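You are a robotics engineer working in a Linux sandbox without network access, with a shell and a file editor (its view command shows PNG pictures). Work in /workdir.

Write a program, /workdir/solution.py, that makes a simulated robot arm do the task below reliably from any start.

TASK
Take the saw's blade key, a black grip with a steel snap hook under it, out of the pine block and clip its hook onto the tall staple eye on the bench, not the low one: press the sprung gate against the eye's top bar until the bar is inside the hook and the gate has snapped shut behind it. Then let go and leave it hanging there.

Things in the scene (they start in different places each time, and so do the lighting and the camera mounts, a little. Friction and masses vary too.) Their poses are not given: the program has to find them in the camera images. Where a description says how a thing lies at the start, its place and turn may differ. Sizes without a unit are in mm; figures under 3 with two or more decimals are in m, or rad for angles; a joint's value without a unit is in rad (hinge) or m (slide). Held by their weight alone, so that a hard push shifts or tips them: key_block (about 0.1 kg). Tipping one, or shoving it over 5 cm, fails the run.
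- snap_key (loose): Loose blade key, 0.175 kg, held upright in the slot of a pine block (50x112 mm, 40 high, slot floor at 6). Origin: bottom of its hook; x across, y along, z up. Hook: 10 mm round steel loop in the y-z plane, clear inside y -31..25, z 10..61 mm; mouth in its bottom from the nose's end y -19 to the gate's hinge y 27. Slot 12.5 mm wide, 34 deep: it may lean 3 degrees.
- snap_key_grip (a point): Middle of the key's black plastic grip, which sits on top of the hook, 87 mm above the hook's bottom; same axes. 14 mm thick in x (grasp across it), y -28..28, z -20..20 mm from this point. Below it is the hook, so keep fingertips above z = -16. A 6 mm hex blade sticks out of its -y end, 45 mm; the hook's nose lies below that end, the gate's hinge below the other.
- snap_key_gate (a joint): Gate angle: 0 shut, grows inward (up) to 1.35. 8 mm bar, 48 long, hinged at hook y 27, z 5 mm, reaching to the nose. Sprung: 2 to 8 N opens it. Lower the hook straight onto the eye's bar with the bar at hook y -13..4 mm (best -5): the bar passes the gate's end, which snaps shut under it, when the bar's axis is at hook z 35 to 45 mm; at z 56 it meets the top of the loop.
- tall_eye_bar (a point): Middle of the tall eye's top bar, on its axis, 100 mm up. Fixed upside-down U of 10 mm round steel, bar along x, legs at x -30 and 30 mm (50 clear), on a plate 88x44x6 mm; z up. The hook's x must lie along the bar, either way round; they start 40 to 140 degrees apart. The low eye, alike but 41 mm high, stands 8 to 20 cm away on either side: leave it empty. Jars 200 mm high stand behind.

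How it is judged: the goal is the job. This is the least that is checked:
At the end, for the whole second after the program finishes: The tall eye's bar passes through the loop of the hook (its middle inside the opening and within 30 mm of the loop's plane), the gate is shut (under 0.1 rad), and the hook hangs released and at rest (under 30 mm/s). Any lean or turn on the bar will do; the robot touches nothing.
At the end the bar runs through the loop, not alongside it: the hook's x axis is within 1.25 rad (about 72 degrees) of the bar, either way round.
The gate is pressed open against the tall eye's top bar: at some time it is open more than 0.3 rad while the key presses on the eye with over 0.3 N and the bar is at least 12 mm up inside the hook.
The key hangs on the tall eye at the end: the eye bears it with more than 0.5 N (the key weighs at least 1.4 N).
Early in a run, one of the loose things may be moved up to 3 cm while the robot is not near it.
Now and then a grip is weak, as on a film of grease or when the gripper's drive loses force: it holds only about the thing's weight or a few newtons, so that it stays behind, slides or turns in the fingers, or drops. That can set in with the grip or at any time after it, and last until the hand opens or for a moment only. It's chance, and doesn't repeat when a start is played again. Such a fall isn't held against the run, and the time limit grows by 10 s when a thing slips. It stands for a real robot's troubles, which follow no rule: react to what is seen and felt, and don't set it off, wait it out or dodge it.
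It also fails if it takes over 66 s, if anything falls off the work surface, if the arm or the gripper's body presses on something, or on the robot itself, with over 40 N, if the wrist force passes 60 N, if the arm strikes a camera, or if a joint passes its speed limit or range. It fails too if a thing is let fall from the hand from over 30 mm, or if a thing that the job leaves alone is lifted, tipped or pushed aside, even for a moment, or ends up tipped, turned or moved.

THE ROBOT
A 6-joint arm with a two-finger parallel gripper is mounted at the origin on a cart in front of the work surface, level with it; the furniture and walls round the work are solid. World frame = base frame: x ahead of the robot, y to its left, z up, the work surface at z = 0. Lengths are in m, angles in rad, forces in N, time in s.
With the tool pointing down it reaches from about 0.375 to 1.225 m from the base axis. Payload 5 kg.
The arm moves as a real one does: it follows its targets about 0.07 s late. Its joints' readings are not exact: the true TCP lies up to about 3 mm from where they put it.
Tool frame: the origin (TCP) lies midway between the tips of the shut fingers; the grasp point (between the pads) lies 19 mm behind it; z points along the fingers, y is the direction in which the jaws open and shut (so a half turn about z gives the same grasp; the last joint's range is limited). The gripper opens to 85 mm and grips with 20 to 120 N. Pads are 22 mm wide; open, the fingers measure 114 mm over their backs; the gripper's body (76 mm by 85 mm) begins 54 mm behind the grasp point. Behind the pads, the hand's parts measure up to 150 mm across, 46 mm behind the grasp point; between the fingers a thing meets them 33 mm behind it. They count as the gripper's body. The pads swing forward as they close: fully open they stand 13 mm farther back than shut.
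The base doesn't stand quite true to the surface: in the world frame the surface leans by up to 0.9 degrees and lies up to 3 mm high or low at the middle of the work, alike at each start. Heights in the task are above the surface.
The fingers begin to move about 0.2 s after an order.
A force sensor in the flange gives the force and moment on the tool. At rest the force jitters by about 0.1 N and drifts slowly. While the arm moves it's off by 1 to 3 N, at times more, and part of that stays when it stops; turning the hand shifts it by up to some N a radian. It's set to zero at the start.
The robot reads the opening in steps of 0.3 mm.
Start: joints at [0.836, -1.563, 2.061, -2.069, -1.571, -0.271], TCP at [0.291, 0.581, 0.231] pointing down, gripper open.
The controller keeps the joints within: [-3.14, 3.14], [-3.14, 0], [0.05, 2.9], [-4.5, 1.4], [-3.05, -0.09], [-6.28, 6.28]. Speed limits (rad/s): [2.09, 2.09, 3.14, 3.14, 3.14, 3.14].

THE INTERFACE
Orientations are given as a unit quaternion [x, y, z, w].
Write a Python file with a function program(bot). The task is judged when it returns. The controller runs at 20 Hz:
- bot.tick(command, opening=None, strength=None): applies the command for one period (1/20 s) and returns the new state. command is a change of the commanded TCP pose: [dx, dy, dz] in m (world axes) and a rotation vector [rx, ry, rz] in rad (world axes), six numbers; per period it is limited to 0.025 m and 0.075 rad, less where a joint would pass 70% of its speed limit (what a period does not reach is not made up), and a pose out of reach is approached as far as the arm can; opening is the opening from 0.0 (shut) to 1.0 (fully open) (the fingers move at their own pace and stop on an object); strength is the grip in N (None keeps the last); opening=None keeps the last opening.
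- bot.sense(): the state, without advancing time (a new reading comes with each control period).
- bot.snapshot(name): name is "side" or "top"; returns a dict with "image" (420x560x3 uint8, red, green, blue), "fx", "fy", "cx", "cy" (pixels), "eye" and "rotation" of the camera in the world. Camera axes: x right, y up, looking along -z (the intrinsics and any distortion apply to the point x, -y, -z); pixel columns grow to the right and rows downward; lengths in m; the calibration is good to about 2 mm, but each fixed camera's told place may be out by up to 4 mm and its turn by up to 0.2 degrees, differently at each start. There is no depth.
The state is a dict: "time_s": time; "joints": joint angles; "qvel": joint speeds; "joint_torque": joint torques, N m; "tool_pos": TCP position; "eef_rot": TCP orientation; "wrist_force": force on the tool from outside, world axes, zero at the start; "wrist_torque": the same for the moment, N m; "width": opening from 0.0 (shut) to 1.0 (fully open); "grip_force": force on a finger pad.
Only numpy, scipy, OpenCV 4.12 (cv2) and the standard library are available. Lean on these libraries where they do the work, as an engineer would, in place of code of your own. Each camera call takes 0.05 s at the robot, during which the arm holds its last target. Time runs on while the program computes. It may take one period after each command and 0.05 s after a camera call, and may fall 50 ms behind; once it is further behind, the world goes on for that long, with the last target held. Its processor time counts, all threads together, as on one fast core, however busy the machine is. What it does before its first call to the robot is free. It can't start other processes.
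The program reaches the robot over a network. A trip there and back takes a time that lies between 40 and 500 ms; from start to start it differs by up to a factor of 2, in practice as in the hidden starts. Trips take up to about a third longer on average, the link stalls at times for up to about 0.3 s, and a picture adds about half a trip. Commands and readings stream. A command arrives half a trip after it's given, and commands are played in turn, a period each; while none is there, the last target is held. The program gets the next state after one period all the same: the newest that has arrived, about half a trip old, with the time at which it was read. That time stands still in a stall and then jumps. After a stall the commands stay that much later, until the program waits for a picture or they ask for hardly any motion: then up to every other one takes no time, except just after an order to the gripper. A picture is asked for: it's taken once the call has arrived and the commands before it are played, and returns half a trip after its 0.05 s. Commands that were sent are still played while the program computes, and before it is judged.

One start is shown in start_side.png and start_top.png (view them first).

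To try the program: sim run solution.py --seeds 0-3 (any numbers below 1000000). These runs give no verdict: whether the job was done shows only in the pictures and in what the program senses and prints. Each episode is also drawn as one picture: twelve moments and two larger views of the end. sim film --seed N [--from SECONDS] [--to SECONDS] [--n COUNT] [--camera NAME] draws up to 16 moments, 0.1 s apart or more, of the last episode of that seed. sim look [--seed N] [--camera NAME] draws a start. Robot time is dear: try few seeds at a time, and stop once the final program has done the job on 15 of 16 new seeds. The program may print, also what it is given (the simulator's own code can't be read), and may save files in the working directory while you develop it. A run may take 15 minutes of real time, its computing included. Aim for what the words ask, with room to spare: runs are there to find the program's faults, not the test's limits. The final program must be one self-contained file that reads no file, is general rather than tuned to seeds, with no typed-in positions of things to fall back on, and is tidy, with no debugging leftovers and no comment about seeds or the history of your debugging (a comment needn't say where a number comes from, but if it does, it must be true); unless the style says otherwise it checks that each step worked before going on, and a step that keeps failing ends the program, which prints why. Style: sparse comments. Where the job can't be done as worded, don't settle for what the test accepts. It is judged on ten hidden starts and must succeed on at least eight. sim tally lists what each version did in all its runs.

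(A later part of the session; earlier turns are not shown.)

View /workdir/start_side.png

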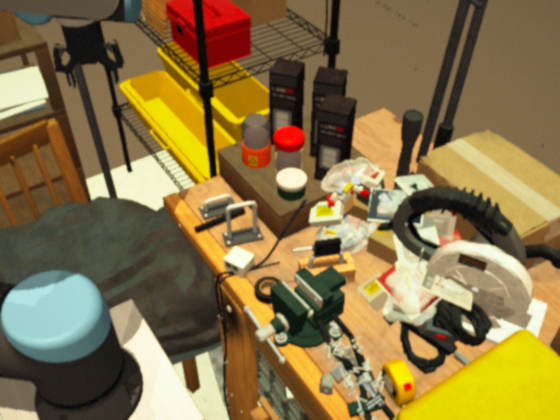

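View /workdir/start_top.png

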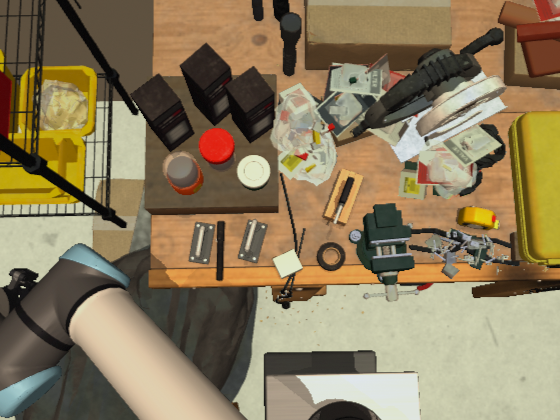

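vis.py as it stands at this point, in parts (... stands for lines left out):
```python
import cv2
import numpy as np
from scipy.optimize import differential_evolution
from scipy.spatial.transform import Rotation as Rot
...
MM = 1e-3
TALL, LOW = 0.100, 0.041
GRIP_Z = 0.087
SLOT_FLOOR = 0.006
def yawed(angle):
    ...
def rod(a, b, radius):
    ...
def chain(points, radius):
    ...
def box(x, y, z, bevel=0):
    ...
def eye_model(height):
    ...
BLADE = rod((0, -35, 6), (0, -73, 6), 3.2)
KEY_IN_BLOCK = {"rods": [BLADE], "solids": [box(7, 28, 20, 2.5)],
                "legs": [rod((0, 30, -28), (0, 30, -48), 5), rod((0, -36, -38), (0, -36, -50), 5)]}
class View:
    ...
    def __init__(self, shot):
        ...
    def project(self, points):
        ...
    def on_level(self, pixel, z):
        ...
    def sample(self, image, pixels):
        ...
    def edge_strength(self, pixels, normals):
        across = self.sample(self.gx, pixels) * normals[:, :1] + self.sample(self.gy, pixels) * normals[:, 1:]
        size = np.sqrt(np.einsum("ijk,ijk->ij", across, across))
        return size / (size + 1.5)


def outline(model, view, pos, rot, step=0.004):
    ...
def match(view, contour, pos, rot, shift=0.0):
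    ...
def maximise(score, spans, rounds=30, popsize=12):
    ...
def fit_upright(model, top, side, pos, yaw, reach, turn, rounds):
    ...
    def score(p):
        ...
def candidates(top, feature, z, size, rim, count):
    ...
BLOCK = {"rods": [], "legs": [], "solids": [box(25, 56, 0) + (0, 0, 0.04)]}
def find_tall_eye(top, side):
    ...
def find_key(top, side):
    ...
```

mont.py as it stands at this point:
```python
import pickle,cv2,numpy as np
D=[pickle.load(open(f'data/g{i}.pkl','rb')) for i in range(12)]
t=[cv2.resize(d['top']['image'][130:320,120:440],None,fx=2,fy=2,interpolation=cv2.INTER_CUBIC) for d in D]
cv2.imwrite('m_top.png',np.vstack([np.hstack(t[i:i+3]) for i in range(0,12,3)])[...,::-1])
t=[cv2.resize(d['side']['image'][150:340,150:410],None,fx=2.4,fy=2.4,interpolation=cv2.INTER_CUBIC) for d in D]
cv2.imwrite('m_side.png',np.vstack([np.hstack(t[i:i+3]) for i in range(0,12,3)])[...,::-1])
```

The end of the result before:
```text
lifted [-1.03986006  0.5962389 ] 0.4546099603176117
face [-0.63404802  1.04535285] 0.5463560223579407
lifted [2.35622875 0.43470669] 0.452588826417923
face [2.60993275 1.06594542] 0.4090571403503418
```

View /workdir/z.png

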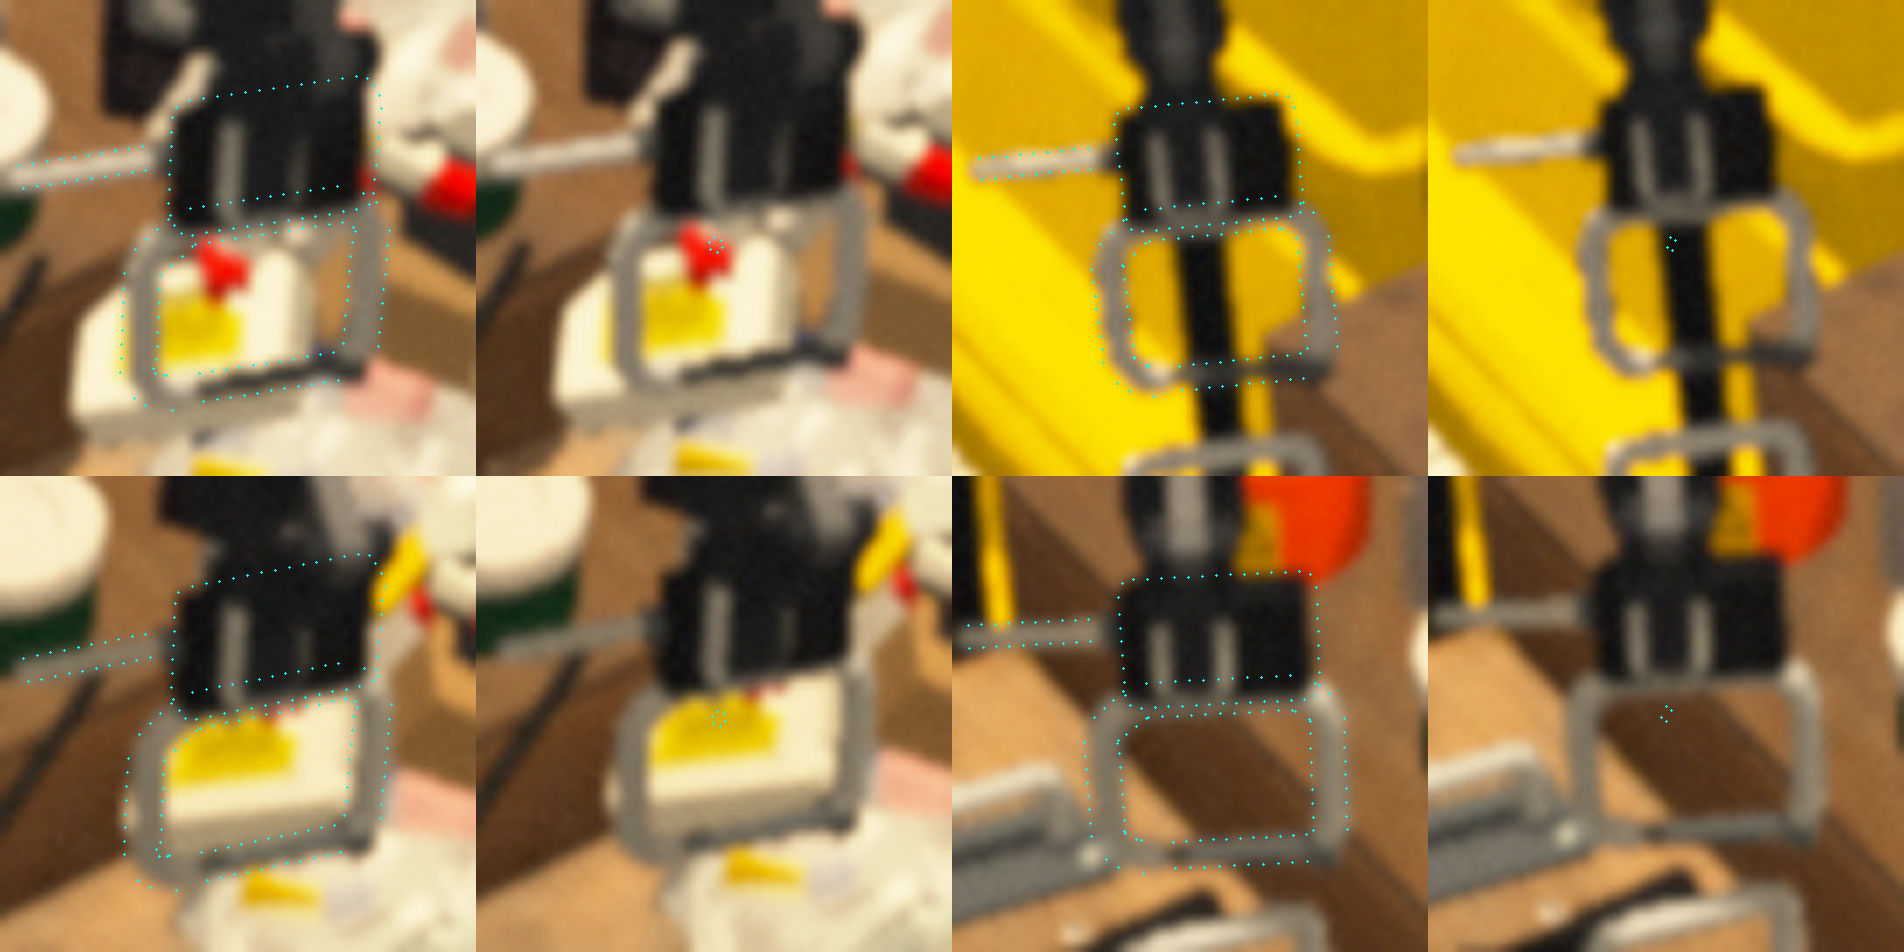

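```bash
cd /workdir; cat > solution.py <<'E'
"""Take the blade key out of its block and clip its snap hook onto the tall staple eye."""
from collections import namedtuple

import cv2
import numpy as np
from scipy.optimize import differential_evolution
from scipy.spatial.transform import Rotation as Rot

cv2.setNumThreads(1)

MM = 1e-3
RATE = 20
UP = np.array([0.0, 0.0, 1.0])
TALL, LOW = 0.100, 0.041
SLOT_FLOOR = 0.006

# Key axes as in the task, with the origin in the middle of the grip.
GRIP_Z = 0.087
PINCH = np.array([0.0, -0.004, -0.012])
MOUTH = np.array([0.0, -0.006, -GRIP_Z])

STRENGTH = 80
OPEN = 0.55
ATTEMPTS = 4

Pose = namedtuple("Pose", "pos rot")
Fit = namedtuple("Fit", "score pose shift")


class Failure(Exception):
    """The job cannot go on."""


class Dropped(Exception):
    """The key has left the fingers."""


def yawed(angle):
    return Rot.from_euler("z", angle)


def moved(pose, offset=(0, 0, 0), turn=(0, 0, 0)):
    """The pose displaced in its own axes."""
    return Pose(pose.pos + pose.rot.apply(offset), pose.rot * Rot.from_rotvec(turn))


# ---------------------------------------------------------------- shapes

def rods(points, radius):
    return [(np.array(a) * MM, np.array(b) * MM, radius * MM) for a, b in zip(points, points[1:])]


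def box(half_sizes, bevel=0):
    signs = np.array([(i, j, k) for i in (-1, 1) for j in (-1, 1) for k in (-1, 1)])
    return np.vstack([signs * (np.array(half_sizes) - bevel * (1 - axis)) for axis in np.eye(3)]) * MM


# `lower` rods lie under the other parts and are left out of views from above.
Model = namedtuple("Model", "solid rods lower")


def eye_model(height):
    """Origin in the middle of the bar."""
    h = height / MM
    legs = [leg for x in (-30, 30) for leg in rods([(x, 0, 14 - h), (x, 0, -7)], 5)]
    return Model(box((44, 22, 3)) + (0.003 - height) * UP, rods([(-25, 0, 0), (25, 0, 0)], 5), legs)


GRIP = box((7, 28, 20), 2.5)
BLADE = rods([(0, -35, 6), (0, -73, 6)], 3.2)
NOSE_SIDE = [(0, -24, -82), (0, -29, -82), (0, -36, -75), (0, -36, -33), (0, -28, -25)]
HINGE_SIDE = [(0, 26, -25), (0, 30, -29), (0, 30, -78)]
GATE = rods([(0, 25, -82), (0, -19, -82)], 4)
KEY = Model(GRIP, BLADE, rods(NOSE_SIDE, 5) + rods(HINGE_SIDE, 5) + GATE)


def key_in_block(lift=0):
    rim = -50 - lift / MM
    return Model(GRIP, BLADE, rods([(0, -36, -35), (0, -36, rim)], 5) + rods([(0, 30, -29), (0, 30, rim)], 5))


# ---------------------------------------------------------------- vision

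class View:
    """One picture with its camera geometry and colour gradients."""

    def __init__(self, shot, shift=0.0):
        self.rgb = shot["image"].astype(np.float32)
        self.eye = np.array(shot["eye"])
        self.axes = Rot.from_quat(shot["rotation"]).as_matrix() * (1, -1, -1)
        self.focal = np.array([shot["fx"], shot["fy"]])
        self.centre = np.array([shot["cx"], shot["cy"]]) + shift
        smooth = cv2.GaussianBlur(np.sqrt(self.rgb + 10), (0, 0), 0.6)
        self.gx = cv2.Sobel(smooth, -1, 1, 0, scale=1 / 8)
        self.gy = cv2.Sobel(smooth, -1, 0, 1, scale=1 / 8)

    def project(self, points):
        p = (points - self.eye) @ self.axes
        return p[..., :2] / p[..., 2:] * self.focal + self.centre

    def displaced(self, point, shift):
        """The point on the same level that appears `shift` pixels away."""
        ray = self.axes @ np.append((self.project(point) + shift - self.centre) / self.focal, 1)
        return self.eye + ray * (point[2] - self.eye[2]) / ray[2]

    def edge_strength(self, pixels, normals):
        across = sample(self.gx, pixels) * normals[:, :1] + sample(self.gy, pixels) * normals[:, 1:]
        size = np.sqrt(np.einsum("ijk,ijk->ij", across, across))
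        return (size / (size + 1.5)).mean(axis=1)


def sample(image, pixels):
    return cv2.remap(image, pixels.astype(np.float32), None, cv2.INTER_LINEAR, borderMode=cv2.BORDER_REPLICATE)


def outline(model, view, pose):
    """Points on the model's outline in this view (model axes) and their normals in the image."""
    def pixels(points):
        return view.project(pose.rot.apply(points) + pose.pos)

    eye = pose.rot.inv().apply(view.eye - pose.pos)
    from_above = eye[2] > 0.85 * np.linalg.norm(eye)
    hull = model.solid[cv2.convexHull(pixels(model.solid).astype(np.float32), returnPoints=False)[:, 0]]
    lines = list(zip(hull, np.roll(hull, 1, axis=0)))
    for a, b, radius in model.rods + ([] if from_above else model.lower):
        side = np.cross(b - a, eye - a)
        side *= radius / np.linalg.norm(side)
        lines += [(a + side, b + side), (a - side, b - side)]
    starts, ends = np.array(lines).transpose(1, 0, 2)
    along = pixels(ends) - pixels(starts)
    lengths = np.linalg.norm(along, axis=1)
    counts = np.round(lengths / 2).astype(int)
    line = np.repeat(np.arange(len(lines)), counts)
    share = np.concatenate([(np.arange(n) + 0.5) / n for n in counts if n])
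    normals = along[line, ::-1] * (1, -1) / lengths[line, None]
    return starts[line] + share[:, None] * (ends - starts)[line], normals.astype(np.float32)


def fit(model, views, pose, offset=(0, 0, 0), turn=(0, 0, 0), shift=0, rounds=30):
    """Best match of the outline within the given ranges; `shift` lets the last view slide in pixels."""
    contours = [outline(model, view, pose) for view in views]

    def cost(p):
        trial = moved(pose, p[:3].T, p[3:6].T)
        total = 0
        for view, (points, normals) in zip(views, contours):
            pixels = view.project(points @ trial.rot.as_matrix().transpose(0, 2, 1) + trial.pos[:, None])
            total += view.edge_strength(pixels + (p[6:].T[:, None] if view is views[-1] else 0), normals)
        return -total / len(views)

    bounds = [(-span, span) for span in (*offset, *turn, shift, shift)]
    best = differential_evolution(cost, bounds, x0=np.zeros(8), maxiter=rounds, popsize=12, mutation=(0.4, 0.8),
                                  recombination=0.9, tol=0, polish=False, vectorized=True, updating="deferred", rng=0)
    return Fit(-best.fun, moved(pose, best.x[:3], best.x[3:6]), best.x[6:])


def fit_in_plane(model, view, pose, max_pitch):
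    """Find a key that may have slid or turned in its own plane, as it can between the pads."""
    ys, zs = np.meshgrid(np.arange(-20, 21, 2), np.arange(-34, 23, 2))
    offsets = np.c_[np.zeros(ys.size), ys.ravel(), zs.ravel()] * MM
    trials = []
    for pitch in np.arange(-max_pitch, max_pitch + 0.01, 0.06):
        turned = moved(pose, turn=(pitch, 0, 0))
        points, normals = outline(model, view, turned)
        places = pose.pos + pose.rot.apply(offsets)
        shifts = view.project(places) - view.project(pose.pos)
        scores = view.edge_strength(view.project(turned.rot.apply(points) + pose.pos) + shifts[:, None], normals)
        trials.append((scores.max(), Pose(places[scores.argmax()], turned.rot)))
    coarse = max(trials, key=lambda trial: trial[0])[1]
    return fit(model, [view], coarse, (0, 0.003, 0.003), (0.06, 0, 0), rounds=20)


def candidates(top, feature, z, length, width, count=4):
    """Poses on level z of rectangles (long in x) in which `feature` is lower than all round them."""
    cell, rim = 0.003, 0.011
    xs, ys = np.arange(0.32, 0.85, cell), np.arange(-0.3, 0.5, cell)
    grid = np.stack(np.broadcast_arrays(xs[:, None], ys[None], z), axis=-1)
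    plan = sample(feature, top.project(grid))
    u, v = np.mgrid[-20:21, -20:21] * cell
    yaws = np.arange(0, np.pi, np.pi / 18)

    def mean(mask):
        return cv2.filter2D(plan, -1, mask / mask.sum())

    scores = []
    for yaw in yaws:
        a, b = u * np.cos(yaw) + v * np.sin(yaw), v * np.cos(yaw) - u * np.sin(yaw)
        outside = np.maximum(abs(a) - length / 2, abs(b) - width / 2)
        around = (outside > 0.002) & (outside < rim)
        sides = [mean(around & side) for side in (b > width / 2, b < -width / 2, abs(b) < width / 2)]
        scores.append(np.min(sides, axis=0) - mean(outside < 0))
    best, which = np.max(scores, axis=0), np.argmax(scores, axis=0)
    found = []
    for _ in range(count):
        i, j = np.unravel_index(best.argmax(), best.shape)
        found.append(Pose(grid[i, j], yawed(yaws[which[i, j]])))
        cv2.circle(best, (int(j), int(i)), 12, -np.inf, -1)
    return found


def fit_standing(model, views, pose, reach, turn, rounds):
    return fit(model, views, pose, (reach, reach, 0), (0, 0, turn), 7, rounds)


def find_tall_eye(views):
    """Find the two grey plates, and which way round the tall and the low eye fit them."""
    red, _, blue = cv2.split(views[0].rgb)
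    plates = candidates(views[0], (red - blue) / (red + blue + 20), 0.006, 0.088, 0.044)
    tall, low = ([fit_standing(eye_model(h), views, moved(plate, (h - 0.006) * UP), 0.006, 0.15, 15)
                  for plate in plates] for h in (TALL, LOW))
    pairs = [(a, b) for a in tall for b in low if 0.06 < np.linalg.norm((a.pose.pos - b.pose.pos)[:2]) < 0.23]
    if not pairs:
        return None
    best = max(pairs, key=lambda pair: pair[0].score + pair[1].score)[0]
    best = fit_standing(eye_model(TALL), views, best.pose, 0.003, 0.06, 40)
    return best if best.score > 0.33 else None


def find_key_in_block(views):
    """Find the black grip against the pine, and the end that carries the blade."""
    red, _, blue = cv2.split(views[0].rgb)
    grips = candidates(views[0], red - 0.5 * blue, SLOT_FLOOR + GRIP_Z + 0.012, 0.056, 0.014)
    fits = [fit_standing(key_in_block(), views, moved(grip, -0.012 * UP, turn * UP), 0.008, 0.2, 15)
            for grip in grips for turn in (np.pi / 2, -np.pi / 2)]
    best = fit_standing(key_in_block(), views, max(fits, key=lambda f: f.score).pose, 0.003, 0.06, 40)
    return best if best.score > 0.48 else None


# ---------------------------------------------------------------- motion

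class Arm:
    """Streams motion to the robot and keeps the commanded TCP pose."""

    def __init__(self, bot):
        self.bot = bot
        self.state = bot.sense()
        self.pose = Pose(np.array(self.state["tool_pos"]), Rot.from_quat(self.state["eef_rot"]))
        self.carrying = False

    @property
    def gap(self):
        return self.state["width"] * 0.085

    def step(self, pose, **gripper):
        command = np.r_[pose.pos - self.pose.pos, (pose.rot * self.pose.rot.inv()).as_rotvec()]
        self.state = self.bot.tick(command, **gripper)
        self.pose = pose
        if self.carrying and self.gap < 0.006:
            self.carrying = False
            raise Dropped

    def wait(self, seconds):
        for _ in range(round(seconds * RATE)):
            self.step(self.pose)

    def move(self, pose, speed=0.25, spin=0.85):
        start = self.pose
        travel, turn = pose.pos - start.pos, (pose.rot * start.rot.inv()).as_rotvec()
        distance = np.linalg.norm(travel)
        seconds = max(distance / speed, np.linalg.norm(turn) / spin, np.sqrt(distance / 0.25), 0.2)
        for share in (1 - np.cos(np.linspace(0, np.pi, int(seconds * RATE) + 2)[1:])) / 2:
            self.step(Pose(start.pos + share * travel, Rot.from_rotvec(share * turn) * start.rot))

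    def rise(self, height, **pace):
        self.move(Pose(self.pose.pos + height * UP, self.pose.rot), **pace)

    def settle(self):
        for _ in range(2 * RATE):
            lag = (Rot.from_quat(self.state["eef_rot"]) * self.pose.rot.inv()).magnitude()
            if np.linalg.norm(self.state["tool_pos"] - self.pose.pos) < 0.001 and lag < 0.01:
                return
            self.step(self.pose)
        raise Failure("the arm does not reach its target")

    def force(self):
        """Mean wrist force at rest."""
        self.settle()
        readings = []
        for _ in range(4):
            self.step(self.pose)
            readings.append(self.state["wrist_force"])
        return np.mean(readings[1:], axis=0)

    def lower(self, z, zero, limit, lead):
        """Go down to z unless the force passes the limit; returns whether it got there, and the peak force.

        The target never runs more than `lead` ahead of the last reading, so a late or stalled link
        cannot drive the tool hard into anything.
        """
        peak = 0.0
        for _ in range(10 * RATE):
            here = self.state["tool_pos"][2]
            peak = max(peak, np.linalg.norm(self.state["wrist_force"] - zero))
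            if peak > limit:
                self.step(Pose(np.append(self.pose.pos[:2], here + 0.002), self.pose.rot))
                return False, peak
            if self.pose.pos[2] <= z + 1e-6:
                return True, peak
            target = min(self.pose.pos[2], max(z, here - lead, self.pose.pos[2] - lead / 4))
            self.step(Pose(np.append(self.pose.pos[:2], target), self.pose.rot))
        return False, peak

    def close(self):
        self.step(self.pose, opening=0.0, strength=STRENGTH)
        for _ in range(round(1.6 * RATE)):
            self.step(self.pose)
            if self.state["grip_force"] > 0.8 * STRENGTH:
                return True
        return False

    def open(self):
        self.carrying = False
        self.step(self.pose, opening=OPEN)
        for _ in range(3 * RATE):
            self.step(self.pose)
            if self.state["width"] > OPEN - 0.1:
                return
        raise Failure("the fingers do not open")


# ---------------------------------------------------------------- the job

class Job:
    def __init__(self, bot):
        self.bot = bot
        self.arm = Arm(bot)
        self.home = self.arm.pose
        self.side = None
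        self.side_shift = np.zeros(2)
        self.eye = None
        self.held = None

    def say(self, text):
        print(f"{self.arm.state['time_s']:5.1f} s: {text}")

    def look(self, name, shift=0.0):
        return View(self.bot.snapshot(name), shift)

    def hand_for(self, key):
        """TCP pose that puts the held key at the given pose."""
        rot = key.rot * self.held.rot.inv()
        return Pose(key.pos - rot.apply(self.held.pos), rot)

    def key_pose(self):
        return moved(self.arm.pose, self.held.pos, self.held.rot.as_rotvec())

    def hold_as(self, key, hand):
        self.held = Pose(hand.rot.inv().apply(key.pos - hand.pos), hand.rot.inv() * key.rot)

    def go_home(self):
        self.arm.rise(max(0.0, 0.22 - self.arm.pose.pos[2]))
        self.arm.move(self.home, speed=0.3)
        self.arm.settle()

    def survey(self):
        """With the arm out of the way: the key's pose, midway between what the two cameras say."""
        for _ in range(3):
            views = [self.look("top"), self.look("side")]
            self.eye = self.eye or find_tall_eye(views)
            key = find_key_in_block(views)
            if self.eye and key:
                self.side = views[1]
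                self.side_shift = 0.6 * key.shift
                return Pose(self.side.displaced(key.pose.pos, 0.4 * key.shift), key.pose.rot)
            self.arm.wait(0.5)
        raise Failure("the key is not standing in its block" if self.eye else "the tall eye was not found")

    def still_there(self, key):
        self.arm.settle()
        view = self.look("side", self.side_shift)
        seen = fit_in_plane(key_in_block(), view, key, 0)
        error = np.linalg.norm(view.project(seen.pose.pos) - view.project(key.pos))
        self.say(f"key seen {error:.1f} px from its place, match {seen.score:.2f}")
        return error < 1.5 and seen.score > 0.35

    def grasp(self, key):
        """Pinch the grip and lift the key most of the way up its slot; true if it came along."""
        arm = self.arm
        grasp = self.hand_for(key)
        zero = arm.force()
        arm.rise(grasp.pos[2] + 0.04 - arm.pose.pos[2])
        if not arm.lower(grasp.pos[2], zero, 10, 0.010)[0]:
            self.say("the fingers met something on the way down")
            return False
        arm.settle()
        if not (arm.close() and 0.010 < arm.gap < 0.017):
            self.say(f"poor grip: {arm.gap / MM:.0f} mm, {arm.state['grip_force']:.0f} N")
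            return False
        lift = 0.024
        arm.rise(lift, speed=0.05)
        arm.settle()
        expected = self.key_pose()
        view = self.look("side", self.side_shift)
        seen = fit_in_plane(key_in_block(lift), view, expected, 0.18)
        shift = view.project(seen.pose.pos) - view.project(expected.pos)
        pitch = (seen.pose.rot * expected.rot.inv()).magnitude()
        self.say(f"key lifted: {np.round(shift, 1)} px and {pitch:.2f} rad off, match {seen.score:.2f}")
        arm.wait(0.05)
        if np.linalg.norm(shift) < 3 and pitch < 0.1 and arm.gap > 0.010 and arm.state["grip_force"] > STRENGTH / 2:
            self.side_shift = self.side_shift + shift
            return True
        self.say("the key slipped; setting it down again")
        arm.lower(grasp.pos[2], zero, 8, 0.006)
        return False

    def pick(self):
        arm = self.arm
        key = self.survey()
        for _ in range(ATTEMPTS):
            turns = [key.rot * Rot.from_euler("xz", (np.pi, turn)) for turn in (np.pi / 2, -np.pi / 2)]
            rot = min(turns, key=lambda r: (r * self.home.rot.inv()).magnitude())
            grasp = Pose(key.pos + key.rot.apply(PINCH), rot)
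            self.hold_as(key, grasp)
            arm.step(arm.pose, opening=OPEN)
            if arm.pose.pos[2] > 0.2:
                arm.move(Pose(np.append(grasp.pos[:2], arm.pose.pos[2]), rot), speed=0.3)
            arm.move(Pose(grasp.pos + 0.075 * UP, rot))
            if not self.still_there(key):
                self.go_home()
                key = self.survey()
            elif self.grasp(key):
                arm.carrying = True
                return
            else:
                arm.open()
        raise Failure("no firm grip on the key")

    def bar(self):
        """The bar's pose in the robot's frame, turned so that the key's blade will point at the side camera."""
        pos = self.side.displaced(self.eye.pose.pos, self.eye.shift - self.side_shift)
        rot = self.eye.pose.rot
        return Pose(pos, rot if rot.apply((0, 1, 0)) @ (pos - self.side.eye) > 0 else rot * yawed(np.pi))

    def hand_on_bar(self, bar, depth):
        """TCP pose that has the bar `depth` up from the bottom of the hook."""
        return self.hand_for(moved(bar, -MOUTH - depth * UP))

    def sight(self):
        """Show the key to the side camera just over the eye, and correct the aim or the pose in the hand."""
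        arm, bar = self.arm, self.bar()
        ray = bar.pos - self.side.eye
        oblique = yawed(np.arctan2(ray[1], ray[0]) - np.pi / 4)
        over = self.hand_on_bar(Pose(bar.pos, oblique), -0.035)
        if arm.pose.pos[2] < over.pos[2] - 0.03:
            arm.rise(over.pos[2] - 0.03 - arm.pose.pos[2])
        arm.move(over)
        arm.settle()
        expected = self.key_pose()
        view = self.look("side", self.side_shift)
        seen = fit_in_plane(KEY, view, expected, 0.6)
        shift = view.project(seen.pose.pos) - view.project(expected.pos)
        pitch = (seen.pose.rot * expected.rot.inv()).magnitude()
        self.say(f"key over the eye: {np.round(shift, 1)} px and {pitch:.2f} rad off, match {seen.score:.2f}")
        if seen.score < 0.25:
            raise Failure("the key cannot be seen in the hand")
        if np.linalg.norm(shift) < 3 and pitch < 0.08:
            self.side_shift = self.side_shift + shift
            seen = Fit(seen.score, Pose(expected.pos, seen.pose.rot), seen.shift)
        self.hold_as(seen.pose, arm.pose)

    def press(self, bar):
        """Lower the hook onto the bar; returns whether the gate has shut behind it, and the depth reached."""
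        arm = self.arm
        arm.move(self.hand_on_bar(bar, -0.013))
        zero = arm.force()
        level = self.hand_on_bar(bar, 0).pos[2]
        floor = bar.pos[2] + 0.009
        peak = 0.0
        stages = [(0.008, 0.004), (0.040, 0.006)] + [(depth, 0.004) for depth in np.arange(0.051, 0.08, 0.004)]
        for depth, lead in stages:
            free, force = arm.lower(max(level - depth, floor), zero, 15, lead)
            peak = max(peak, force)
            if free and depth < 0.05:
                continue
            load = np.linalg.norm(arm.force() - zero)
            if load < 1.5 or not free or level - depth <= floor:
                break
        depth = level - arm.pose.pos[2]
        self.say(f"pressed to {depth / MM:.0f} mm, peak {peak:.1f} N, now {load:.1f} N")
        return peak > 2 and depth > 0.042 and (load < 2.5 or depth > 0.058), depth

    def clip(self):
        bias = 0.0
        for _ in range(ATTEMPTS):
            self.sight()
            bar = moved(self.bar(), (0, bias, 0))
            shut, depth = self.press(bar)
            if shut:
                return
            # An early stop is the nose landing on the bar; a later one is the gate wedged near its hinge.
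            bias += -0.007 if depth < 0.012 else 0.007
            self.arm.rise(depth + 0.015, speed=0.03)
        raise Failure("the hook does not go onto the bar")

    def let_go(self):
        self.arm.open()
        self.arm.wait(0.4)
        self.arm.rise(0.06, speed=0.07)
        self.go_home()

    def confirm(self):
        """See that the key hangs by the top of its loop, and wait for it to stop swinging."""
        hanging = moved(self.bar(), -MOUTH - 0.056 * UP)
        last = None
        for _ in range(8):
            top_shift = -np.diff([(top := self.look("top")).project(p) for p in (self.eye.pose.pos, self.bar().pos)], axis=0)[0]
            top.centre += top_shift
            views = [top, self.look("side", self.side_shift)]
            seen = fit(KEY, views, hanging, (0.015, 0.025, 0.008), (0.4, 0.2, 0.3), rounds=60)
            seen = fit(KEY, views, seen.pose, (0.003, 0.003, 0.003), (0.08, 0.08, 0.08))
            _, y, z = seen.pose.rot.inv().apply(self.bar().pos - seen.pose.pos) + GRIP_Z * UP
            self.say(f"bar at hook y {y / MM:.0f}, z {z / MM:.0f} mm, match {seen.score:.2f}")
            if seen.score > 0.35 and -0.031 < y < 0.025 and 0.045 < z < 0.065:
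                if last is not None and np.linalg.norm(seen.pose.pos - last) < 0.002:
                    return
                last = seen.pose.pos
            self.arm.wait(0.2)
        raise Failure("the key is not seen hanging still on the eye")

    def run(self):
        for _ in range(ATTEMPTS):
            try:
                self.pick()
                self.clip()
            except Dropped:
                self.say("the key fell out of the fingers")
                self.arm.open()
                self.go_home()
                continue
            self.let_go()
            self.confirm()
            return
        raise Failure("the key keeps falling")


def program(bot):
    job = Job(bot)
    try:
        job.run()
        job.say("the key hangs on the tall eye")
    except Failure as failure:
        job.say(f"stopped: {failure}")
E
sed -i 's/top_shift = -np.diff/top_shift = -np.diff/' solution.py
cat > rec_tail.py <<'E'


import pickle as _pk, os as _os
class _Rec:
    def __init__(s,b): s.b=b; s.log=[]; s.shots=[]
    def sense(s): return s.b.sense()
    def tick(s,c,**k):
        r=s.b.tick(c,**k); s.log.append((np.array(c),k,r)); return r
    def snapshot(s,n):
        r=s.b.snapshot(n); s.shots.append((n,len(s.log),r)); return r
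_prog=program
def program(bot):
    r=_Rec(bot)
    try: _prog(r)
    finally:
        name='logs/r%06d.pkl'%(int(r.shots[0][2]['eye'][0]*1e9)%1000000)
        while _os.path.exists(name): name=name.replace('.pkl','b.pkl')
        print(name); _pk.dump(dict(log=r.log,shots=r.shots),open(name,'wb'))
E
cat > t4.py <<'E'
from solution import *
import pickle,time,scipy
print(scipy.__version__)
for i in range(12):
    d=pickle.load(open(f'data/g{i}.pkl','rb')); v=[View(d['top']),View(d['side'])]
    t0=time.time(); e=find_tall_eye(v); k=find_key_in_block(v); t1=time.time()
    s=fit_in_plane(KEY,v[1],k.pose,.6)
    print(i,*[(round(float(f.score),2),f.pose.pos.round(4),f.pose.rot.as_rotvec()[2].round(3),f.shift.round(1)) for f in (e,k)],round(t1-t0,2),round(time.time()-t1,2))
E
python3 t4.py
```

```text
1.16.1
0 (0.51, array([0.4417, 0.3301, 0.1   ]), np.float64(2.707), array([-2.3,  0.3])) (0.6, array([ 0.5424, -0.0051,  0.093 ]), np.float64(-1.97), array([-2.4,  1.1])) 1.37 0.19
1 (0.44, array([0.4207, 0.1452, 0.1   ]), np.float64(2.895), array([3.5, 1.1])) (0.61, array([ 0.5137, -0.0107,  0.093 ]), np.float64(-1.889), array([4. , 1.7])) 1.44 0.16
2 (0.48, array([0.4349, 0.3196, 0.1   ]), np.float64(2.765), array([-2. , -1.9])) (0.6, array([ 0.5326, -0.0327,  0.093 ]), np.float64(-1.861), array([-1.3, -1.5])) 1.53 0.22
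3 (0.49, array([0.3984, 0.1692, 0.1   ]), np.float64(0.233), array([ 0.3, -0.4])) (0.59, array([ 0.5216, -0.0102,  0.093 ]), np.float64(-1.42), array([ 0.8, -0.4])) 1.66 0.17
4 (0.48, array([0.4271, 0.2969, 0.1   ]), np.float64(2.75), array([ 0.8, -0.8])) (0.59, array([ 0.5345, -0.0345,  0.093 ]), np.float64(-1.579), array([2.8, 0.3])) 1.73 0.17
5 (0.53, array([0.427, 0.238, 0.1  ]), np.float64(2.959), array([-0.8, -1.6])) (0.6, array([ 0.5287, -0.0067,  0.093 ]), np.float64(-1.774), array([ 0.7, -1. ])) 1.73 0.24
6 (0.47, array([0.4148, 0.1861, 0.1   ]), np.float64(-0.051), array([ 0.2, -2.4])) (0.6, array([ 0.524 , -0.0371,  0.093 ]), np.float64(-1.736), array([ 0.3, -1.9])) 1.68 0.2
7 (0.52, array([0.4176, 0.3327, 0.1   ]), np.float64(2.922), array([-2. , -0.7])) (0.55, array([ 0.5368, -0.0419,  0.093 ]), np.float64(-1.742), array([-1.6,  0.2])) 1.79 0.15
8 (0.5, array([0.4096, 0.3002, 0.1   ]), np.float64(0.224), array([-4.5,  0.2])) (0.58, array([ 0.5367, -0.0191,  0.093 ]), np.float64(-1.267), array([-3.9,  0.8])) 1.6 0.15
9 (0.5, array([0.4206, 0.1923, 0.1   ]), np.float64(0.148), array([1.7, 0.9])) (0.59, array([ 0.5235, -0.0163,  0.093 ]), np.float64(-1.29), array([2.6, 0.8])) 1.6 0.15
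10 (0.42, array([0.4288, 0.2853, 0.1   ]), np.float64(2.83), array([-1.7, -1.7])) (0.54, array([0.5246, 0.0025, 0.093 ]), np.float64(-1.689), array([-1.4, -1. ])) 1.56 0.18
11 (0.47, array([0.391, 0.168, 0.1  ]), np.float64(2.711), array([ 1.9, -2.9])) (0.59, array([ 0.5337, -0.0307,  0.093 ]), np.float64(-1.562), array([ 2.8, -3.1])) 1.5 0.19
```

```bash
cd /workdir; cat solution.py rec_tail.py > dev.py; time sim run dev.py --seeds 2-5; sim tally | tail -2
```

```text
seed 2: ran (23.04 s, 0.77 s of it while the program computed)
  peaks (forces smoothed over 0.04 s; joint_speed as a share of its limit): {'wrist_N': 4.79, 'joint_speed': 0.48}
  printed:
      4.1 s: key seen 0.0 px from its place, match 0.56
      7.7 s: key lifted: [-1.1 -2. ] px and 0.02 rad off, match 0.48
     11.4 s: key over the eye: [0.1 0.6] px and 0.04 rad off, match 0.55
     16.5 s: pressed to 51 mm, peak 5.4 N, now 0.6 N
     20.1 s: bar at hook y -3, z 58 mm, match 0.58
     21.0 s: bar at hook y -4, z 58 mm, match 0.58
     21.0 s: the key hangs on the tall eye
    logs/r465830.pkl
seed 3: ran (23.44 s, 0.62 s of it while the program computed)
  peaks (forces smoothed over 0.04 s; joint_speed as a share of its limit): {'wrist_N': 6.17, 'joint_speed': 0.53}
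  printed:
      3.9 s: key seen 0.6 px from its place, match 0.53
      7.6 s: key lifted: [-0.2  0.3] px and 0.04 rad off, match 0.44
     10.7 s: key over the eye: [-0.8  0.6] px and 0.03 rad off, match 0.43
     16.3 s: pressed to 51 mm, peak 5.6 N, now 0.4 N
     20.2 s: bar at hook y -5, z 56 mm, match 0.53
     21.2 s: bar at hook y -5, z 56 mm, match 0.53
     21.2 s: the key hangs on the tall eye
    logs/r980168.pkl
seed 4: ran (27.99 s, 0.73 s of it while the program computed)
  peaks (forces smoothed over 0.04 s; joint_speed as a share of its limit): {'wrist_N': 12.47, 'joint_speed': 0.47}
  printed:
      4.2 s: key seen 0.7 px from its place, match 0.51
      8.3 s: key lifted: [-1.1 -0.4] px and 0.03 rad off, match 0.41
     11.7 s: key over the eye: [-4.3  0.3] px and 0.02 rad off, match 0.51
     19.1 s: pressed to 55 mm, peak 11.0 N, now 0.7 N
     22.9 s: bar at hook y 8, z 54 mm, match 0.56
     24.2 s: bar at hook y 9, z 46 mm, match 0.56
     25.5 s: bar at hook y 8, z 46 mm, match 0.56
     25.5 s: the key hangs on the tall eye
    logs/r924631.pkl
seed 5: ran (25.77 s, 0.7 s of it while the program computed)
  peaks (forces smoothed over 0.04 s; joint_speed as a share of its limit): {'wrist_N': 5.56, 'joint_speed': 0.47}
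  printed:
      4.2 s: key seen 0.2 px from its place, match 0.59
      8.3 s: key lifted: [-0.6 -0.5] px and 0.01 rad off, match 0.52
     12.0 s: key over the eye: [-3.4 -0.7] px and 0.02 rad off, match 0.48
     18.3 s: pressed to 51 mm, peak 6.4 N, now 0.5 N
     22.1 s: bar at hook y -2, z 57 mm, match 0.54
     23.3 s: bar at hook y -2, z 57 mm, match 0.54
     23.3 s: the key hangs on the tall eye
    logs/r516236.pkl
seed 2 drawn, picture: /workdir/pics/film_18_2.png
seed 3 drawn, picture: /workdir/pics/film_18_3.png
seed 4 drawn, picture: /workdir/pics/film_18_4.png
seed 5 drawn, picture: /workdir/pics/film_18_5.png
4 run
version 4, dev.py: 4 runs, on seeds 2-5; peak wrist force 12 N, highest fall 1 mm, largest shift of a thing to be left alone 3 mm
The program as it stands hasn't run.

real	1m7.277s
user	0m0.051s
sys	0m0.008s
```

```bash
cd /workdir; cat > show2.py <<'E'
from solution import *
import pickle,sys
L=pickle.load(open(sys.argv[1],'rb')); log=L['log']
ims=[];v0=[View(L['shots'][i][2]) for i in (0,1)]; e=find_tall_eye(v0)
for n,k,d in L['shots'][2:]:
    s=log[min(k,len(log)-1)][2]; v=View(d)
    p=s['tool_pos']-(0,0,.03) if s['tool_pos'][1]<.5 else e.pose.pos
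    im=cv2.resize(cv2.getRectSubPix(d['image'],(100,100),tuple(v.project(p))),None,fx=3.8,fy=3.8,interpolation=cv2.INTER_CUBIC)
    cv2.putText(im,'%.1f'%s['time_s'],(3,15),0,.6,(0,255,255)); ims.append(im)
ims=ims[:20]; ims+=[ims[0]*0]*(-len(ims)%5)
cv2.imwrite('a.png',np.vstack([np.hstack(ims[i:i+5]) for i in range(0,len(ims),5)])[...,::-1])
np.set_printoptions(precision=2,suppress=True,linewidth=150)
if len(sys.argv)>2:
  for c,k,s in log[::int(sys.argv[4]) if len(sys.argv)>4 else 2]:
    if float(sys.argv[2])<s['time_s']<float(sys.argv[3]): print(round(s['time_s'],2),(s['tool_pos']*1e3).round(1),s['wrist_force'],s['wrist_torque'],round(s['width']*85,1),round(s['grip_force'],1),k or '')
E
python3 show2.py logs/r924631.pkl 13.5 19.5 3
```

View /workdir/a.png

```text
13.59 [423.9 287.7 194.9] [ 0.72  0.67 -0.85] [ 0.05 -0.05  0.02] 12.9 78.0 
13.74 [424.  287.7 193.6] [ 0.85  0.1  -1.14] [ 0.05 -0.07  0.02] 12.9 78.0 
13.88 [423.9 287.7 191.1] [ 0.71  0.18 -1.99] [ 0.05 -0.03  0.  ] 12.9 78.0 
14.03 [424.  287.7 189.5] [ 0.75  0.11 -0.75] [ 0.05 -0.06  0.02] 12.9 78.0 
14.18 [423.9 287.6 187.2] [ 0.7   0.02 -1.22] [ 0.04 -0.06 -0.01] 12.9 78.0 
14.32 [424.  287.7 186.1] [ 0.6   0.08 -1.46] [ 0.06 -0.06  0.  ] 12.9 78.0 
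14.47 [424.  287.7 184. ] [ 0.85 -0.18 -0.79] [ 0.05 -0.06  0.01] 12.9 78.0 
14.64 [424.  287.7 182.2] [ 0.73  0.37 -0.94] [ 0.05 -0.06  0.  ] 12.9 78.0 
14.75 [424.  287.7 180.8] [ 0.2  -0.15  1.58] [0.04 0.18 0.01] 12.9 78.6 
14.93 [424.1 287.7 178.8] [0.17 0.32 2.07] [0.2  0.21 0.02] 12.9 78.7 
15.08 [424.1 287.8 177.2] [-0.26 -0.2   2.42] [0.2  0.27 0.01] 12.9 78.7 
15.24 [424.1 287.7 175.1] [-0.06 -0.42  2.5 ] [0.05 0.26 0.  ] 12.9 78.8 
15.38 [424.2 287.7 173.7] [-0.34 -1.08  3.9 ] [-0.24  0.37  0.02] 12.9 78.9 
15.53 [424.3 287.7 170. ] [ 0.52 -0.78  3.7 ] [-0.08 -0.    0.01] 12.9 78.7 
15.68 [424.3 287.8 168.4] [ 0.31 -0.35  4.75] [0.   0.05 0.01] 12.9 78.8 
15.83 [424.4 287.8 165.5] [0.02 0.27 4.85] [ 0.14 -0.05 -0.01] 12.9 78.8 
15.98 [424.4 287.8 163. ] [0.53 0.55 4.38] [ 0.3  -0.09  0.  ] 12.9 78.9 
16.14 [424.5 287.8 160.7] [0.69 0.87 4.47] [ 0.38 -0.19  0.01] 12.9 79.0 
16.26 [424.4 287.9 158.4] [0.94 0.77 3.94] [ 0.47 -0.26 -0.  ] 12.9 79.0 
16.43 [424.5 287.9 155.1] [0.92 1.6  4.81] [ 0.62 -0.26  0.01] 12.9 79.0 
16.59 [424.4 287.9 152.9] [1.59 1.49 4.59] [ 0.7  -0.27  0.01] 12.9 78.9 
16.72 [424.5 287.9 150.5] [1.66 2.06 4.04] [ 0.77 -0.32  0.01] 12.9 78.9 
16.89 [424.5 287.9 147.9] [1.33 1.84 3.71] [ 0.77 -0.4  -0.01] 12.9 78.9 
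17.02 [424.5 287.9 145.8] [1.73 2.21 3.98] [ 0.84 -0.35  0.01] 12.9 78.9 
17.19 [424.4 287.9 142.9] [1.47 2.32 3.57] [ 0.85 -0.39 -0.  ] 12.9 78.9 
17.33 [424.4 287.9 142.3] [1.25 2.42 3.73] [ 0.89 -0.3   0.01] 12.9 78.7 
17.48 [424.5 287.9 140.7] [2.07 2.38 3.58] [ 0.89 -0.37  0.03] 12.9 78.7 
17.64 [424.4 287.9 138.7] [1.78 2.55 3.19] [ 0.9  -0.42  0.01] 12.9 78.7 
17.78 [424.5 287.9 137.8] [2.13 2.94 3.21] [ 0.96 -0.41  0.01] 12.9 78.7 
17.94 [424.4 287.9 135.2] [2.09 3.55 1.45] [ 1.12 -0.51  0.01] 12.9 78.6 
18.08 [424.4 287.9 134.4] [2.23 3.05 2.01] [ 1.12 -0.45  0.01] 12.9 78.6 
18.24 [424.3 287.9 132. ] [ 2.7   3.42 -0.21] [ 1.31 -0.6   0.01] 12.9 78.4 
18.37 [424.2 287.9 131.2] [ 4.22  5.24 -4.43] [ 1.85 -1.09  0.01] 12.9 77.7 
18.53 [424.1 288.  131.1] [ 5.76  6.69 -7.43] [ 2.28 -1.5  -0.01] 12.9 77.7 
18.68 [424.1 288.  131. ] [ 5.76  7.2  -8.43] [ 2.42 -1.61 -0.  ] 12.9 77.7 
18.81 [424.3 287.9 129.5] [ 2.54  3.98 -1.05] [ 1.42 -0.64 -0.  ] 12.9 79.1 
18.98 [423.9 287.7 126.9] [ 0.49 -0.25 -1.37] [ 0.04 -0.04  0.01] 12.9 81.0 
19.13 [423.9 287.7 127. ] [ 0.59 -0.04 -1.5 ] [ 0.04 -0.05  0.01] 12.9 81.0 
19.28 [423.9 287.7 127. ] [ 0.62 -0.25 -1.33] [ 0.04 -0.05  0.02] 12.9 81.0 
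19.43 [423.9 287.6 127. ] [ 0.98 -0.2  -1.25] [ 0.03 -0.05  0.01] 12.9 81.0
```

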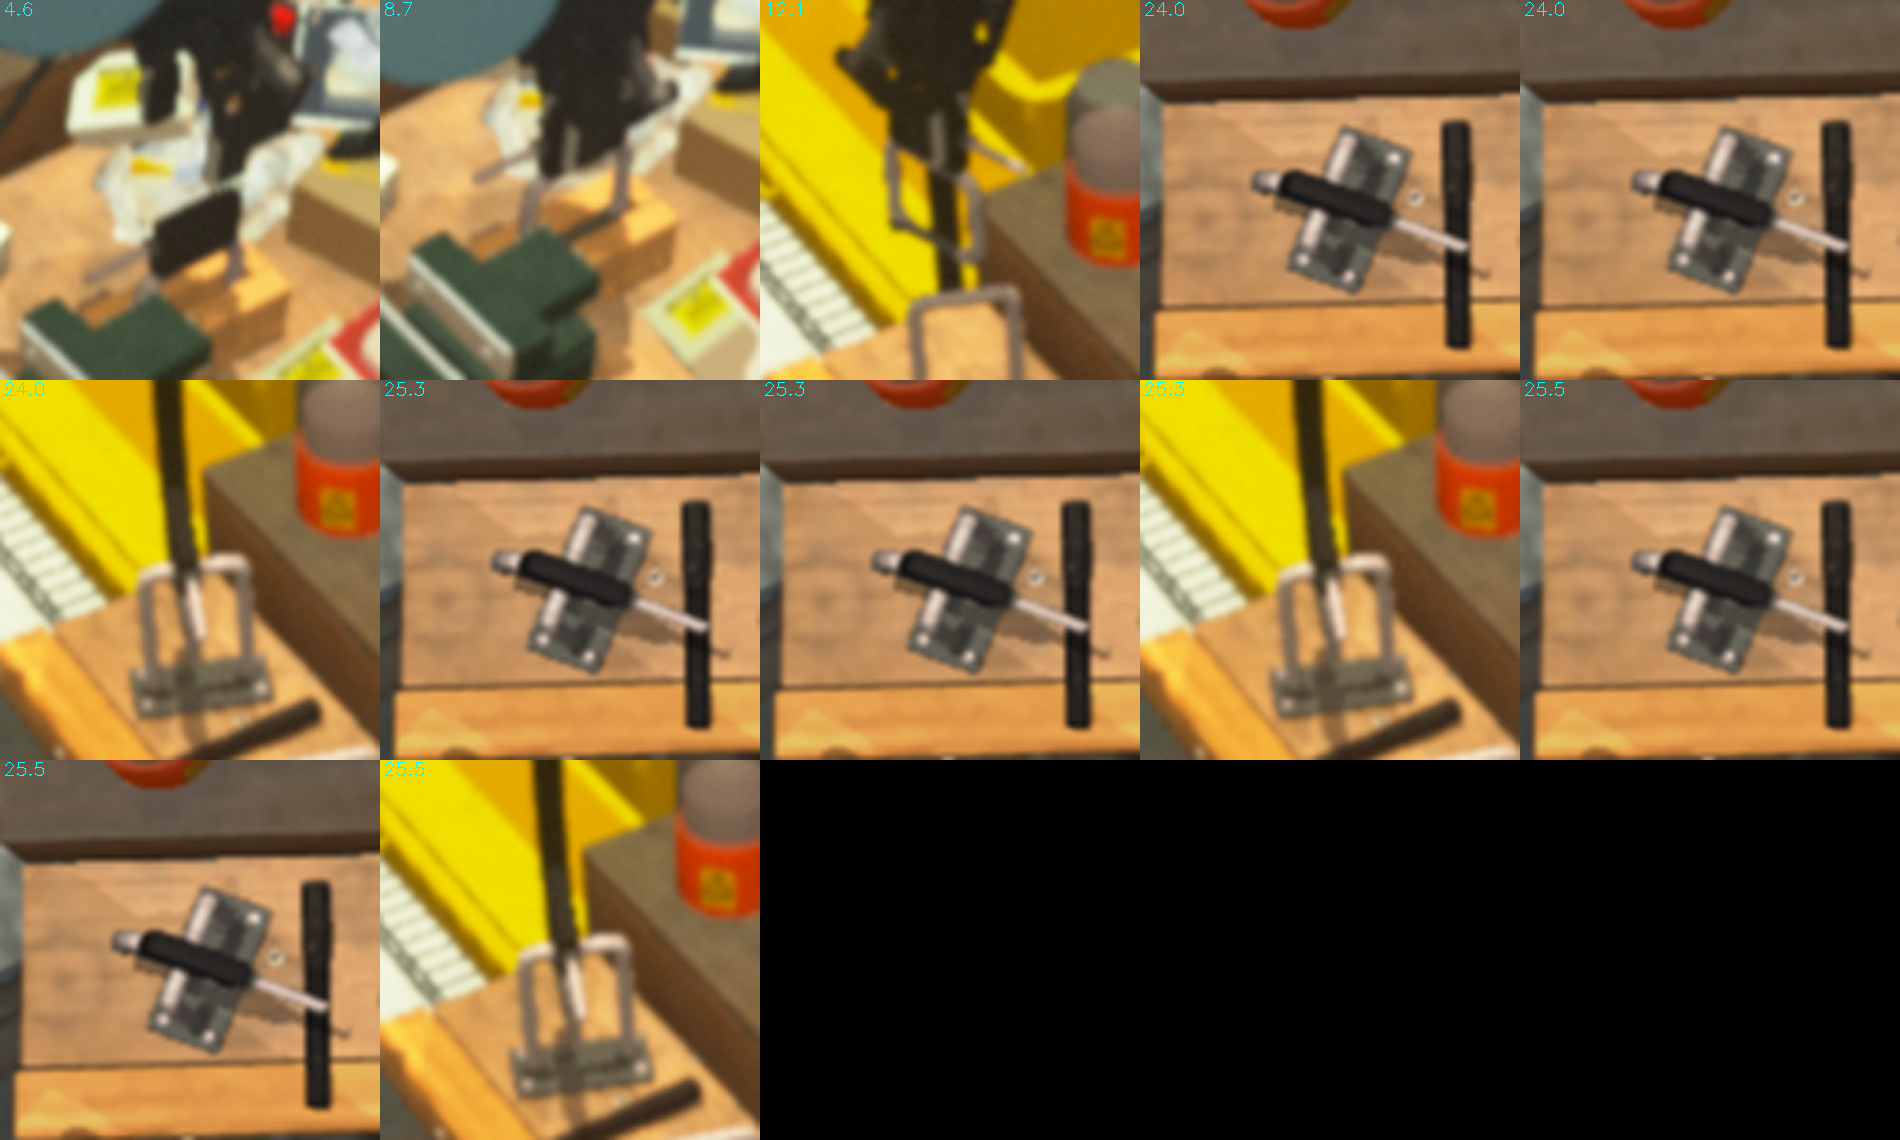

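```bash
cd /workdir; python3 - <<'E'
s=open('solution.py').read()
a=s.index("        if np.linalg.norm(shift) < 3 and pitch < 0.08:"); b=s.index("    def press(")
s=s[:a]+'''        # A clear rise or fall in the picture is the key sliding in the fingers; the rest is calibration.
        per_mm = view.project(expected.pos + MM * UP) - view.project(expected.pos)
        slide = shift[1] / per_mm[1] if abs(shift[1]) > 1.5 else 0.0
        self.side_shift = self.side_shift + shift - slide * per_mm
        self.hold_as(Pose(expected.pos + slide * MM * UP, seen.pose.rot), arm.pose)

'''+s[b:]
a=s.index("    def confirm("); b=s.index("    def run(")
s=s[:a]+'''    def confirm(self):
        """Wait for the key to stop swinging, and see that it hangs by the top of its loop."""
        bar = Pose(self.eye.pose.pos, self.bar().rot)
        top = self.look("top")
        centre = tuple(top.project(bar.pos))
        for _ in range(25):
            before, top = top, self.look("top")
            change = cv2.getRectSubPix(top.rgb - before.rgb, (80, 80), centre)
            if np.abs(cv2.blur(change, (3, 3))).max() < 15:
                break
        else:
            raise Failure("the key keeps swinging")
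        views = [top, self.look("side", self.eye.shift)]
        seen = fit(KEY, views, moved(bar, -MOUTH - 0.056 * UP), (0.015, 0.025, 0.01), (0.5, 0.2, 0.3), rounds=80)
        seen = fit(KEY, views, seen.pose, (0.003, 0.003, 0.003), (0.08, 0.08, 0.08))
        _, y, z = seen.pose.rot.inv().apply(bar.pos - seen.pose.pos) + GRIP_Z * UP
        self.say(f"bar at hook y {y / MM:.0f}, z {z / MM:.0f} mm, match {seen.score:.2f}")
        if not (seen.score > 0.4 and -0.031 < y < 0.025 and 0.040 < z < 0.070):
            raise Failure("the key is not seen hanging on the eye")

'''+s[b:]
open('solution.py','w').write(s)
E
cat solution.py rec_tail.py > dev.py; time sim run dev.py --seeds 12-19 | grep -v drawn; sim tally | tail -2
```

```text
seed 12: ran (21.56 s, 0.55 s of it while the program computed)
  peaks (forces smoothed over 0.04 s; joint_speed as a share of its limit): {'wrist_N': 8.1, 'joint_speed': 0.47}
  printed:
      3.9 s: key seen 0.3 px from its place, match 0.61
      7.4 s: key lifted: [-1.1 -2. ] px and 0.04 rad off, match 0.46
     10.7 s: key over the eye: [-2.7  2. ] px and 0.00 rad off, match 0.60
     15.8 s: pressed to 51 mm, peak 5.5 N, now 0.3 N
     19.4 s: bar at hook y -3, z 57 mm, match 0.59
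     19.4 s: the key hangs on the tall eye
    logs/r143004.pkl
seed 13: ran (23.77 s, 0.83 s of it while the program computed)
  peaks (forces smoothed over 0.04 s; joint_speed as a share of its limit): {'wrist_N': 4.54, 'joint_speed': 0.48}
  printed:
      4.2 s: key seen 0.2 px from its place, match 0.55
      7.9 s: key lifted: [-0.2 -0.6] px and 0.03 rad off, match 0.45
     11.6 s: key over the eye: [-1.6  0.3] px and 0.02 rad off, match 0.58
     17.8 s: pressed to 51 mm, peak 5.0 N, now 0.3 N
     21.4 s: bar at hook y -10, z 58 mm, match 0.56
     21.4 s: the key hangs on the tall eye
    logs/r453027.pkl
seed 14: ran (23.32 s, 0.65 s of it while the program computed)
  peaks (forces smoothed over 0.04 s; joint_speed as a share of its limit): {'wrist_N': 6.11, 'joint_speed': 0.54}
  printed:
      4.0 s: key seen 0.1 px from its place, match 0.52
      7.7 s: key lifted: [-0.3 -1.2] px and 0.03 rad off, match 0.46
     11.4 s: key over the eye: [-4.2 -0.2] px and 0.02 rad off, match 0.48
     16.9 s: pressed to 51 mm, peak 5.3 N, now 0.2 N
     21.1 s: bar at hook y -4, z 56 mm, match 0.52
     21.1 s: the key hangs on the tall eye
    logs/r759097.pkl
seed 15: ran (21.47 s, 0.53 s of it while the program computed)
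  peaks (forces smoothed over 0.04 s; joint_speed as a share of its limit): {'wrist_N': 5.0, 'joint_speed': 0.48}
  printed:
      3.7 s: key seen 0.7 px from its place, match 0.56
      7.2 s: key lifted: [-1.4 -0.9] px and 0.02 rad off, match 0.47
     10.3 s: key over the eye: [-2.4  0.2] px and 0.02 rad off, match 0.48
     15.6 s: pressed to 51 mm, peak 5.1 N, now 0.3 N
     19.4 s: bar at hook y -12, z 56 mm, match 0.48
     19.4 s: the key hangs on the tall eye
    logs/r139395.pkl
seed 16: ran (21.83 s, 0.48 s of it while the program computed)
  peaks (forces smoothed over 0.04 s; joint_speed as a share of its limit): {'wrist_N': 5.07, 'joint_speed': 0.48}
  printed:
      3.8 s: key seen 0.2 px from its place, match 0.54
      7.3 s: key lifted: [ 0.9 -0.2] px and 0.00 rad off, match 0.45
     10.6 s: key over the eye: [-3.   0.8] px and 0.02 rad off, match 0.50
     16.0 s: pressed to 51 mm, peak 4.8 N, now 0.5 N
     19.6 s: bar at hook y -8, z 56 mm, match 0.57
     19.6 s: the key hangs on the tall eye
    logs/r432200.pkl
seed 17: ran (24.87 s, 1.04 s of it while the program computed)
  peaks (forces smoothed over 0.04 s; joint_speed as a share of its limit): {'wrist_N': 5.07, 'joint_speed': 0.56}
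  printed:
      4.5 s: key seen 0.3 px from its place, match 0.54
      8.6 s: key lifted: [-0.8 -0.9] px and 0.06 rad off, match 0.46
     12.1 s: key over the eye: [-3.8  0.5] px and 0.04 rad off, match 0.44
     18.3 s: pressed to 51 mm, peak 5.9 N, now 0.6 N
     22.4 s: bar at hook y -7, z 56 mm, match 0.46
     22.4 s: the key hangs on the tall eye
    logs/r549924.pkl
seed 18: ran (22.67 s, 0.62 s of it while the program computed)
  peaks (forces smoothed over 0.04 s; joint_speed as a share of its limit): {'wrist_N': 6.38, 'joint_speed': 0.47}
  printed:
      4.1 s: key seen 0.0 px from its place, match 0.56
      7.7 s: key lifted: [-0.9 -1.9] px and 0.01 rad off, match 0.47
     11.3 s: key over the eye: [-2.7 -0.3] px and 0.05 rad off, match 0.43
     16.5 s: pressed to 51 mm, peak 5.5 N, now 0.5 N
     20.4 s: bar at hook y -6, z 56 mm, match 0.54
     20.4 s: the key hangs on the tall eye
    logs/r494533.pkl
seed 19: ran (22.52 s, 0.62 s of it while the program computed)
  peaks (forces smoothed over 0.04 s; joint_speed as a share of its limit): {'wrist_N': 6.36, 'joint_speed': 0.47}
  printed:
      4.1 s: key seen 0.2 px from its place, match 0.55
      7.5 s: key lifted: [-1.6 -2.1] px and 0.02 rad off, match 0.41
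     10.7 s: key over the eye: [-0.9  0.5] px and 0.01 rad off, match 0.47
     16.4 s: pressed to 51 mm, peak 4.7 N, now 0.6 N
     20.4 s: bar at hook y -4, z 56 mm, match 0.48
     20.4 s: the key hangs on the tall eye
    logs/r549299.pkl
8 run
version 5, dev.py: 8 runs, on seeds 12-19; peak wrist force 8 N, highest fall 10 mm, largest shift of a thing to be left alone 31 mm
The program as it stands hasn't run.

real	2m48.285s
user	0m0.040s
sys	0m0.017s
```

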